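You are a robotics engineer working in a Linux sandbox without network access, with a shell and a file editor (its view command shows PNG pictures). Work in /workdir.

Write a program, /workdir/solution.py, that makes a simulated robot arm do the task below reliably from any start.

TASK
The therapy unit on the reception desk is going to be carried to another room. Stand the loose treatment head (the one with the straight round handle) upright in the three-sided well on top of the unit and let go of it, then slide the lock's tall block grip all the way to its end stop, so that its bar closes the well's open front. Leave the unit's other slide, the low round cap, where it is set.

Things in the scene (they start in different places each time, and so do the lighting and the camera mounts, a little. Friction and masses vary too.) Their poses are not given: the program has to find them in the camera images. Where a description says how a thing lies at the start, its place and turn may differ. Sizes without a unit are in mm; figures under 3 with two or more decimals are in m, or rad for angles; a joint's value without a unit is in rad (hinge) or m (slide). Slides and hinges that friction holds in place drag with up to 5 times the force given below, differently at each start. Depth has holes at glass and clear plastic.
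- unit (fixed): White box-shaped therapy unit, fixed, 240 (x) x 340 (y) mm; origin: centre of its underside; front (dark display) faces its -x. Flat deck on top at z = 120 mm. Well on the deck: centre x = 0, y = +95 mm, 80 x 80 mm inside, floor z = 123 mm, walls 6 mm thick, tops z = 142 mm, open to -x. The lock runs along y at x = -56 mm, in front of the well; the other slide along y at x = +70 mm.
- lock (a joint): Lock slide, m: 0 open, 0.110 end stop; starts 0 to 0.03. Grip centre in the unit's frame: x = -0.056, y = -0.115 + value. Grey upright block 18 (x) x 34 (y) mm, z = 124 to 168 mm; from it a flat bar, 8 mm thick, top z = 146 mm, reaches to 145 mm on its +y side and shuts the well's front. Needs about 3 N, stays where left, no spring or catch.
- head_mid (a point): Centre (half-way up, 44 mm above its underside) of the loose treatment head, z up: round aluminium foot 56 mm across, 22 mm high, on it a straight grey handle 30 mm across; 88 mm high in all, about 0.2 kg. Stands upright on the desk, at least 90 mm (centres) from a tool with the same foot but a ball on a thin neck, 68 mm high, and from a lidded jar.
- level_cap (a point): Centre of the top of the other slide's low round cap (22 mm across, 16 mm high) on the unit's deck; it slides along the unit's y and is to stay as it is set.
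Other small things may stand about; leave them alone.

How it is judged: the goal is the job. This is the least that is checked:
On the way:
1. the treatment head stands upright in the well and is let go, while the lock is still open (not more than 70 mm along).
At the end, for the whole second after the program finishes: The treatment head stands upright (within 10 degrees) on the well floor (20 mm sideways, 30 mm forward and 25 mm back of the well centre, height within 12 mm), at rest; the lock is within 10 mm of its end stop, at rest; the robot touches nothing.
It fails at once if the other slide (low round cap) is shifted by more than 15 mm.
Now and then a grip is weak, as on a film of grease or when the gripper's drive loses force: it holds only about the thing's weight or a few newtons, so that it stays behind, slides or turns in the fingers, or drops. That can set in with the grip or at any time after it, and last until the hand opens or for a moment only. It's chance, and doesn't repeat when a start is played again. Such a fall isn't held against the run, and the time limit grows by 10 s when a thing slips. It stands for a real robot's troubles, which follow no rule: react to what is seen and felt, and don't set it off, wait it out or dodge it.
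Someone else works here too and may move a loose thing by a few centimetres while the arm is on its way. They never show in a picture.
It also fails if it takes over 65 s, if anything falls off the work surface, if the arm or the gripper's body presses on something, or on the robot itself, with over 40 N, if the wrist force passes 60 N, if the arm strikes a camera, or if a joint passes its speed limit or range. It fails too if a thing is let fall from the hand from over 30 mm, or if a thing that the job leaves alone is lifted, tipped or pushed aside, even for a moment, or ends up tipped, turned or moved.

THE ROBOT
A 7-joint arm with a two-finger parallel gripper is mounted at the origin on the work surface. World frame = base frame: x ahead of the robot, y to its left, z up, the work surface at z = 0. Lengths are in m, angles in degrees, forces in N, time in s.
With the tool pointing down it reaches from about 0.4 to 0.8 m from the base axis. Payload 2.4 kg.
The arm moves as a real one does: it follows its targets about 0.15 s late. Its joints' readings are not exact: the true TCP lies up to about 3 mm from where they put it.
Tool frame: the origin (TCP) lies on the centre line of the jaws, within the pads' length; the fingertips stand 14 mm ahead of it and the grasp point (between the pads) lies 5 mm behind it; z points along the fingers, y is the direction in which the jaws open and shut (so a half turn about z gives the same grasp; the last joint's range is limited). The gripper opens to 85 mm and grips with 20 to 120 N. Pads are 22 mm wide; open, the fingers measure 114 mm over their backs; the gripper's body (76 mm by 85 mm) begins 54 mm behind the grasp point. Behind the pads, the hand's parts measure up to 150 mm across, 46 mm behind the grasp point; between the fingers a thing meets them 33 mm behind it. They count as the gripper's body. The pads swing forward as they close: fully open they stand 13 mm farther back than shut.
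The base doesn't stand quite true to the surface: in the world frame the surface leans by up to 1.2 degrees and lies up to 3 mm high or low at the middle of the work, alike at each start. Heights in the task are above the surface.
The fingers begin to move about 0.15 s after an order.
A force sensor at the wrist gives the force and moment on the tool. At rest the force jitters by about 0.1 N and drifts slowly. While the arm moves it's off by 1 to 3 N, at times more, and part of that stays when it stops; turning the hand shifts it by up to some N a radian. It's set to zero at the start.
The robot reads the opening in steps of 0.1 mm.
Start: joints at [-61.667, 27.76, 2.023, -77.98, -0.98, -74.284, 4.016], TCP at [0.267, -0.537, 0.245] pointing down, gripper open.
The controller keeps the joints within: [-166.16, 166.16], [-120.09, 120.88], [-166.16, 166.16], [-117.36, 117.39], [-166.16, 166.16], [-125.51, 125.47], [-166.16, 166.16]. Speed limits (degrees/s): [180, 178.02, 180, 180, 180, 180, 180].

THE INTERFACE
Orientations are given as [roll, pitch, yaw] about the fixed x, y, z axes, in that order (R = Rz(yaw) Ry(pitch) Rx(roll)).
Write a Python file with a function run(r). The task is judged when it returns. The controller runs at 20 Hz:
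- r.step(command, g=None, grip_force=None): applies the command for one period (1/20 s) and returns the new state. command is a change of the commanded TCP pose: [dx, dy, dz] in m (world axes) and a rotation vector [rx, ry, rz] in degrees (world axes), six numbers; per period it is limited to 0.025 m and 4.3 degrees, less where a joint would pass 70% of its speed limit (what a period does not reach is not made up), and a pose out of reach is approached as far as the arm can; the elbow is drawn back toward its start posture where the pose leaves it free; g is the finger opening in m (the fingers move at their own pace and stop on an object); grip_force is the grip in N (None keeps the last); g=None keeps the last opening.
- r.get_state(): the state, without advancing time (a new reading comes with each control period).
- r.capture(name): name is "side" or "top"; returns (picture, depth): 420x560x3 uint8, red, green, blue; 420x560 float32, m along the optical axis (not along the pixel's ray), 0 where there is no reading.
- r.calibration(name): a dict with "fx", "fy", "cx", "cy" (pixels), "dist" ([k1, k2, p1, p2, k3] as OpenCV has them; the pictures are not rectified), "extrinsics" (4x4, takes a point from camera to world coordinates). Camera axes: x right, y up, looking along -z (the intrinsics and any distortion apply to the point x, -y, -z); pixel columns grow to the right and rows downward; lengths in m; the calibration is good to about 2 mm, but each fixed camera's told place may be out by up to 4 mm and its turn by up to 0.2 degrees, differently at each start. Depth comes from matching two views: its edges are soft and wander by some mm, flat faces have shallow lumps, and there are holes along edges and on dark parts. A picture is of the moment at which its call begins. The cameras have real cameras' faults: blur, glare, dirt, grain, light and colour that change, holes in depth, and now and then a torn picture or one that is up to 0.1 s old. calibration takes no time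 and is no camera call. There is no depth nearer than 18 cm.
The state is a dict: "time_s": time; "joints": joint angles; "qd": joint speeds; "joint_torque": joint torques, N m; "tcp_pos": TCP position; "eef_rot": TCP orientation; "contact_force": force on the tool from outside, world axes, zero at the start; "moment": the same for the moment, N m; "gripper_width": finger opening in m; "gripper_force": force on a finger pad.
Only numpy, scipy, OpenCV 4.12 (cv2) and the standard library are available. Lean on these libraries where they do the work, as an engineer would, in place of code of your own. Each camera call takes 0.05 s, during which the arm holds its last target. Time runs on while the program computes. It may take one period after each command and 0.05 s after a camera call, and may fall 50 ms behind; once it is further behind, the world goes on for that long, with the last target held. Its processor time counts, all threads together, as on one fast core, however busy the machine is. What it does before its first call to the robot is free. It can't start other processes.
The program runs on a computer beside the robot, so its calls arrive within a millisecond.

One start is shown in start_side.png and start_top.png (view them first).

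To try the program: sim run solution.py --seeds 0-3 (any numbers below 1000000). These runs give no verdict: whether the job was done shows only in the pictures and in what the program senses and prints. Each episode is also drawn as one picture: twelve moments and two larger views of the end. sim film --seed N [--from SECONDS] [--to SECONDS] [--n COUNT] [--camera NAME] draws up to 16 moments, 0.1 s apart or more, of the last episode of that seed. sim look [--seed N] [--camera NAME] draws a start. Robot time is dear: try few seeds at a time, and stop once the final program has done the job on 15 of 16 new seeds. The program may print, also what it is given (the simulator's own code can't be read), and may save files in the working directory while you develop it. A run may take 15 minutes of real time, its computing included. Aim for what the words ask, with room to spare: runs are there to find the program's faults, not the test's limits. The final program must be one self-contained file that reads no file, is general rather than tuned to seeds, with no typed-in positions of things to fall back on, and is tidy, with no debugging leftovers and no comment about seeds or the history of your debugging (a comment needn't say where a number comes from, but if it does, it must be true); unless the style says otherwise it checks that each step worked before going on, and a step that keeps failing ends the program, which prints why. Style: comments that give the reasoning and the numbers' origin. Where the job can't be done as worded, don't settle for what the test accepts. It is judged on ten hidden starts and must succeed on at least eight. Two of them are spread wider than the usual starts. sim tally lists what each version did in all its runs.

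View /workdir/start_side.png

View /workdir/start_top.png

```bash
cd /workdir; ls -la; sim --help; nproc; python3 -c "import numpy,scipy,cv2;print(numpy.__version__,scipy.__version__,cv2.__version__)"; python3 -c "import matplotlib"
```

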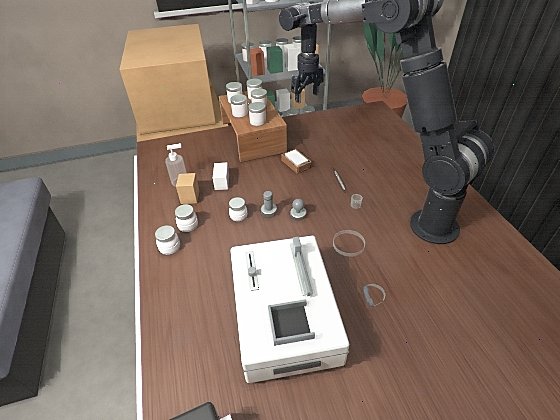

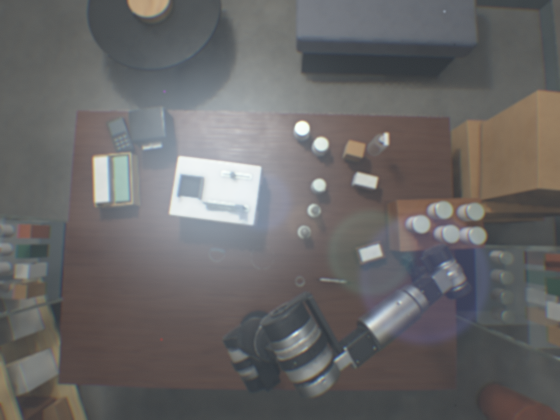

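```text
total 600
drwxr-xr-x  3 agent agent   4096 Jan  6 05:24 .
drwxr-xr-x 23 root  root    4096 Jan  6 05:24 ..
drwxr-xr-x  2 agent agent   4096 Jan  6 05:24 pics
-rw-r--r--  1 agent agent 359288 Jan  1  1970 start_side.png
-rw-r--r--  1 agent agent 238294 Jan  1  1970 start_top.png
usage: sim [-h] {run,look,film,tally} ...

positional arguments:
  {run,look,film,tally}

options:
  -h, --help            show this help message and exit
4
2.3.5 1.16.1 4.12.0
Traceback (most recent call last):
  File "<string>", line 1, in <module>
    import matplotlib
ModuleNotFoundError: No module named 'matplotlib'
```

```bash
cd /workdir; for c in run look film tally; do sim $c --help; done; ls pics
cat > cap.py <<'E'
import numpy as np, pickle, time, os
def run(r):
    d={'state':r.get_state()}
    for n in ('side','top'):
        d[n+'_cal']=r.calibration(n)
        d[n]=[r.capture(n) for _ in range(5)]
    print(d['state'], d['side_cal'], d['top_cal'], r.get_state()['time_s'])
    os.makedirs('data',exist_ok=True)
    pickle.dump(d,open('data/c%d.pkl'%int(time.time()*1000),'wb'))
E
sim run cap.py --seeds 0-5; ls data pics
```

```text
usage: sim run [-h] [--seeds SEEDS] [--film] program

positional arguments:
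  program

options:
  -h, --help     show this help message and exit
  --seeds SEEDS
  --film
usage: sim look [-h] [--seed SEED] [--camera CAMERA]

options:
  -h, --help       show this help message and exit
  --seed SEED
  --camera CAMERA
usage: sim film [-h] [--seed SEED] [--from START] [--to STOP] [--n N]
                [--camera CAMERA]

options:
  -h, --help       show this help message and exit
  --seed SEED
  --from START
  --to STOP
  --n N
  --camera CAMERA
usage: sim tally [-h] [program]

positional arguments:
  program

options:
  -h, --help  show this help message and exit
seed 0: ran (1.8 s)
  peaks (forces smoothed over 0.04 s; joint_speed as a share of its limit): {'wrist_N': 0.03, 'joint_speed': 0.0}
  printed:
    {'time_s': 0.0, 'joints': array([-61.6685765 ,  27.76084645,   2.02634608, -78.02907968,
            -0.97478414, -74.28413447,   4.01662647]), 'qd': array([-0.16139119, -0.07319545, -0.11552851, -0.03627087,  0.07927652,
            0.29726772,  0.03445214]), 'joint_torque': array([ 2.26164031e-01, -3.92258991e+01, -1.40554550e+00,  1.42435860e+01,
           -6.03088108e-01,  1.58204367e-03,  3.46964301e-02]), 'tcp_pos': array([ 0.26666898, -0.53706163,  0.24490508]), 'eef_rot': array([-1.79998373e+02,  5.73472119e-02, -6.35920164e+01]), 'contact_force': array([0., 0., 0.]), 'moment': array([-0.0042465 , -0.00274679, -0.00638741]), 'gripper_force': 0.0, 'gripper_width': 0.085396} {'fx': 378.0991666666667, 'fy': 377.6208333333334, 'cx': 283.57166666666666, 'cy': 209.75083333333333, 'dist': array([-0.0562 ,  0.06441,  0.0006 ,  0.00081, -0.02084]), 'extrinsics': array([[-0.96890295, -0.14979883,  0.19694511,  0.72277337],
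           [ 0.24664686, -0.6484014 ,  0.72023673,  0.68267572],
           [ 0.01980886,  0.74641539,  0.66518544,  0.86560362],
           [ 0.        ,  0.        ,  0.        ,  1.        ]])} {'fx': 293.25, 'fy': 293.25, 'cx': 289.5, 'cy': 216.25, 'dist': array([-0.0305,  0.    ,  0.    ,  0.    ,  0.    ]), 'extrinsics': array([[-0.00589108,  0.99435436, -0.10594668,  0.37476684],
           [-0.99996273, -0.00518903,  0.0069009 , -0.13208298],
           [ 0.00631218,  0.10598338,  0.99434787,  1.24069358],
           [ 0.        ,  0.        ,  0.        ,  1.        ]])} 0.5
seed 1: ran (1.8 s)
  peaks (forces smoothed over 0.04 s; joint_speed as a share of its limit): {'wrist_N': 0.03, 'joint_speed': 0.0}
  printed:
    {'time_s': 0.0, 'joints': array([-61.66845008,  27.7609623 ,   2.02616979, -78.02920551,
            -0.97474843, -74.2838001 ,   4.0163766 ]), 'qd': array([-0.13778615, -0.01324709,  0.19244513,  0.10337541,  0.09953925,
            0.17473911,  0.08069873]), 'joint_torque': array([ 2.31211082e-01, -3.91883442e+01, -1.38749151e+00,  1.42882909e+01,
           -5.69634722e-01,  1.60057378e-02,  3.41084222e-02]), 'tcp_pos': array([ 0.26666916, -0.53706219,  0.24490311]), 'eef_rot': array([-1.79998410e+02,  5.72546066e-02, -6.35918038e+01]), 'contact_force': array([0., 0., 0.]), 'moment': array([ 0.00630316, -0.01442133,  0.0042667 ]), 'gripper_force': 0.0, 'gripper_width': 0.085396} {'fx': 378.0991666666667, 'fy': 377.6208333333334, 'cx': 283.57166666666666, 'cy': 209.75083333333333, 'dist': array([-0.0562 ,  0.06441,  0.0006 ,  0.00081, -0.02084]), 'extrinsics': array([[-0.96060332, -0.19520807,  0.19782583,  0.72202036],
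           [ 0.27763762, -0.64176261,  0.71488328,  0.69761453],
           [-0.01259377,  0.74164315,  0.6706764 ,  0.88080028],
           [ 0.        ,  0.        ,  0.        ,  1.        ]])} {'fx': 293.25, 'fy': 293.25, 'cx': 289.5, 'cy': 216.25, 'dist': array([-0.0305,  0.    ,  0.    ,  0.    ,  0.    ]), 'extrinsics': array([[-0.02045414,  0.99326253, -0.11406652,  0.35899022],
           [-0.99978446, -0.01991452,  0.00586837, -0.12248738],
           [ 0.00355725,  0.11416197,  0.99345578,  1.26405205],
           [ 0.        ,  0.        ,  0.        ,  1.        ]])} 0.5
seed 2: ran (1.8 s)
  peaks (forces smoothed over 0.04 s; joint_speed as a share of its limit): {'wrist_N': 0.03, 'joint_speed': 0.0}
  printed:
    {'time_s': 0.0, 'joints': array([-61.66827993,  27.76096663,   2.02625109, -78.02909147,
            -0.97488597, -74.28369868,   4.01646085]), 'qd': array([ 0.10065708,  0.05115843,  0.11489598, -0.15395275,  0.0796122 ,
            0.09237403,  0.03080056]), 'joint_torque': array([ 2.25486527e-01, -3.92228153e+01, -1.44362021e+00,  1.42431764e+01,
           -5.92799555e-01,  4.13083800e-03, -5.92507948e-03]), 'tcp_pos': array([ 0.26667157, -0.53706269,  0.24490389]), 'eef_rot': array([-1.79998490e+02,  5.70360470e-02, -6.35916106e+01]), 'contact_force': array([0., 0., 0.]), 'moment': array([ 0.00158743,  0.00828172, -0.00451053]), 'gripper_force': 0.0, 'gripper_width': 0.085396} {'fx': 378.0991666666667, 'fy': 377.6208333333334, 'cx': 283.57166666666666, 'cy': 209.75083333333333, 'dist': array([-0.0562 ,  0.06441,  0.0006 ,  0.00081, -0.02084]), 'extrinsics': array([[-0.97231431, -0.15079706,  0.17850807,  0.71865663],
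           [ 0.23347849, -0.65839562,  0.71554385,  0.69954774],
           [ 0.00962702,  0.73741132,  0.67537535,  0.90266091],
           [ 0.        ,  0.        ,  0.        ,  1.        ]])} {'fx': 293.25, 'fy': 293.25, 'cx': 289.5, 'cy': 216.25, 'dist': array([-0.0305,  0.    ,  0.    ,  0.    ,  0.    ]), 'extrinsics': array([[ 0.0126141 ,  0.99397094, -0.10891582,  0.36853212],
           [-0.99943691,  0.01592001,  0.02953681, -0.10503743],
           [ 0.03109267,  0.10848191,  0.99361206,  1.26856523],
           [ 0.        ,  0.        ,  0.        ,  1.        ]])} 0.5
seed 3: ran (1.8 s)
  peaks (forces smoothed over 0.04 s; joint_speed as a share of its limit): {'wrist_N': 0.03, 'joint_speed': 0.0}
  printed:
    {'time_s': 0.0, 'joints': array([-61.66840253,  27.76094388,   2.02612483, -78.02910583,
            -0.97457829, -74.28386671,   4.01650071]), 'qd': array([ 0.0163969 ,  0.08301703, -0.01369706, -0.11636857,  0.00140631,
           -0.0460075 ,  0.00974986]), 'joint_torque': array([ 2.63614490e-01, -3.92067781e+01, -1.42401323e+00,  1.42088793e+01,
           -5.93775913e-01,  2.59286163e-02,  4.19462803e-02]), 'tcp_pos': array([ 0.26667009, -0.53706197,  0.24490389]), 'eef_rot': array([-1.79998265e+02,  5.72138660e-02, -6.35919679e+01]), 'contact_force': array([0., 0., 0.]), 'moment': array([-0.00419503, -0.00583184, -0.0089179 ]), 'gripper_force': 0.0, 'gripper_width': 0.085396} {'fx': 378.0991666666667, 'fy': 377.6208333333334, 'cx': 283.57166666666666, 'cy': 209.75083333333333, 'dist': array([-0.0562 ,  0.06441,  0.0006 ,  0.00081, -0.02084]), 'extrinsics': array([[-0.97017817, -0.14835423,  0.19169073,  0.70236304],
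           [ 0.24213869, -0.62937386,  0.73841546,  0.70461188],
           [ 0.01109808,  0.76281031,  0.64652708,  0.86539149],
           [ 0.        ,  0.        ,  0.        ,  1.        ]])} {'fx': 293.25, 'fy': 293.25, 'cx': 289.5, 'cy': 216.25, 'dist': array([-0.0305,  0.    ,  0.    ,  0.    ,  0.    ]), 'extrinsics': array([[ 0.02323215,  0.99649776, -0.08032736,  0.38284046],
           [-0.99971634,  0.02273526, -0.007095  , -0.12116445],
           [-0.00524389,  0.08046941,  0.99674328,  1.26765353],
           [ 0.        ,  0.        ,  0.        ,  1.        ]])} 0.5
seed 4: ran (1.8 s)
  peaks (forces smoothed over 0.04 s; joint_speed as a share of its limit): {'wrist_N': 0.03, 'joint_speed': 0.0}
  printed:
    {'time_s': 0.0, 'joints': array([-61.66842029,  27.76096763,   2.02621539, -78.02900447,
            -0.97472206, -74.28387533,   4.01622638]), 'qd': array([-0.04664062, -0.07802516, -0.05594882,  0.00179944,  0.06331666,
            0.01987493,  0.00933133]), 'joint_torque': array([ 2.38963737e-01, -3.92532086e+01, -1.43773699e+00,  1.42500635e+01,
           -6.10860081e-01,  5.35710359e-02, -1.50227376e-02]), 'tcp_pos': array([ 0.26667046, -0.53706275,  0.24490438]), 'eef_rot': array([-1.79998355e+02,  5.71368499e-02, -6.35915939e+01]), 'contact_force': array([0., 0., 0.]), 'moment': array([ 0.01656426, -0.01189715,  0.01778812]), 'gripper_force': 0.0, 'gripper_width': 0.085396} {'fx': 378.0991666666667, 'fy': 377.6208333333334, 'cx': 283.57166666666666, 'cy': 209.75083333333333, 'dist': array([-0.0562 ,  0.06441,  0.0006 ,  0.00081, -0.02084]), 'extrinsics': array([[-0.9537475 , -0.19429261,  0.22938196,  0.73749644],
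           [ 0.30042964, -0.64241526,  0.70501394,  0.67009333],
           [ 0.01037947,  0.74131843,  0.67107321,  0.89508902],
           [ 0.        ,  0.        ,  0.        ,  1.        ]])} {'fx': 293.25, 'fy': 293.25, 'cx': 289.5, 'cy': 216.25, 'dist': array([-0.0305,  0.    ,  0.    ,  0.    ,  0.    ]), 'extrinsics': array([[ 0.01448245,  0.9927752 , -0.11911195,  0.36114038],
           [-0.9998204 ,  0.01292189, -0.01386359, -0.1345162 ],
           [-0.01222427,  0.11929134,  0.99278404,  1.26603287],
           [ 0.        ,  0.        ,  0.        ,  1.        ]])} 0.5
seed 5: ran (1.8 s)
  peaks (forces smoothed over 0.04 s; joint_speed as a share of its limit): {'wrist_N': 0.03, 'joint_speed': 0.0}
  printed:
    {'time_s': 0.0, 'joints': array([-61.66839301,  27.76083358,   2.02618252, -78.02929861,
            -0.97469804, -74.28403417,   4.01618809]), 'qd': array([-0.07914426, -0.14943183,  0.06724578, -0.03878725,  0.07255919,
           -0.15138044, -0.08425916]), 'joint_torque': array([ 2.54627772e-01, -3.92623301e+01, -1.40331738e+00,  1.41915930e+01,
           -6.17636943e-01, -5.19584849e-03,  5.00219973e-02]), 'tcp_pos': array([ 0.2666691 , -0.53706015,  0.24490378]), 'eef_rot': array([-1.79998373e+02,  5.74559200e-02, -6.35915591e+01]), 'contact_force': array([0., 0., 0.]), 'moment': array([-0.00139987,  0.00374701,  0.0060065 ]), 'gripper_force': 0.0, 'gripper_width': 0.085396} {'fx': 378.0991666666667, 'fy': 377.6208333333334, 'cx': 283.57166666666666, 'cy': 209.75083333333333, 'dist': array([-0.0562 ,  0.06441,  0.0006 ,  0.00081, -0.02084]), 'extrinsics': array([[-0.96384145, -0.18665976,  0.19017832,  0.70546601],
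           [ 0.26606643, -0.63453553,  0.72565372,  0.69526983],
           [-0.01477545,  0.75001519,  0.66125554,  0.88378841],
           [ 0.        ,  0.        ,  0.        ,  1.        ]])} {'fx': 293.25, 'fy': 293.25, 'cx': 289.5, 'cy': 216.25, 'dist': array([-0.0305,  0.    ,  0.    ,  0.    ,  0.    ]), 'extrinsics': array([[-0.0146352 ,  0.99487535, -0.10004422,  0.36965924],
           [-0.99966869, -0.01243973,  0.0225338 , -0.11063169],
           [ 0.0211738 ,  0.10034086,  0.99472779,  1.2539799 ],
           [ 0.        ,  0.        ,  0.        ,  1.        ]])} 0.5
6 run
data:
c1799213188860.pkl
c1799213188867.pkl
c1799213188964.pkl
c1799213189158.pkl
c1799213194373.pkl
c1799213194417.pkl

pics:
```

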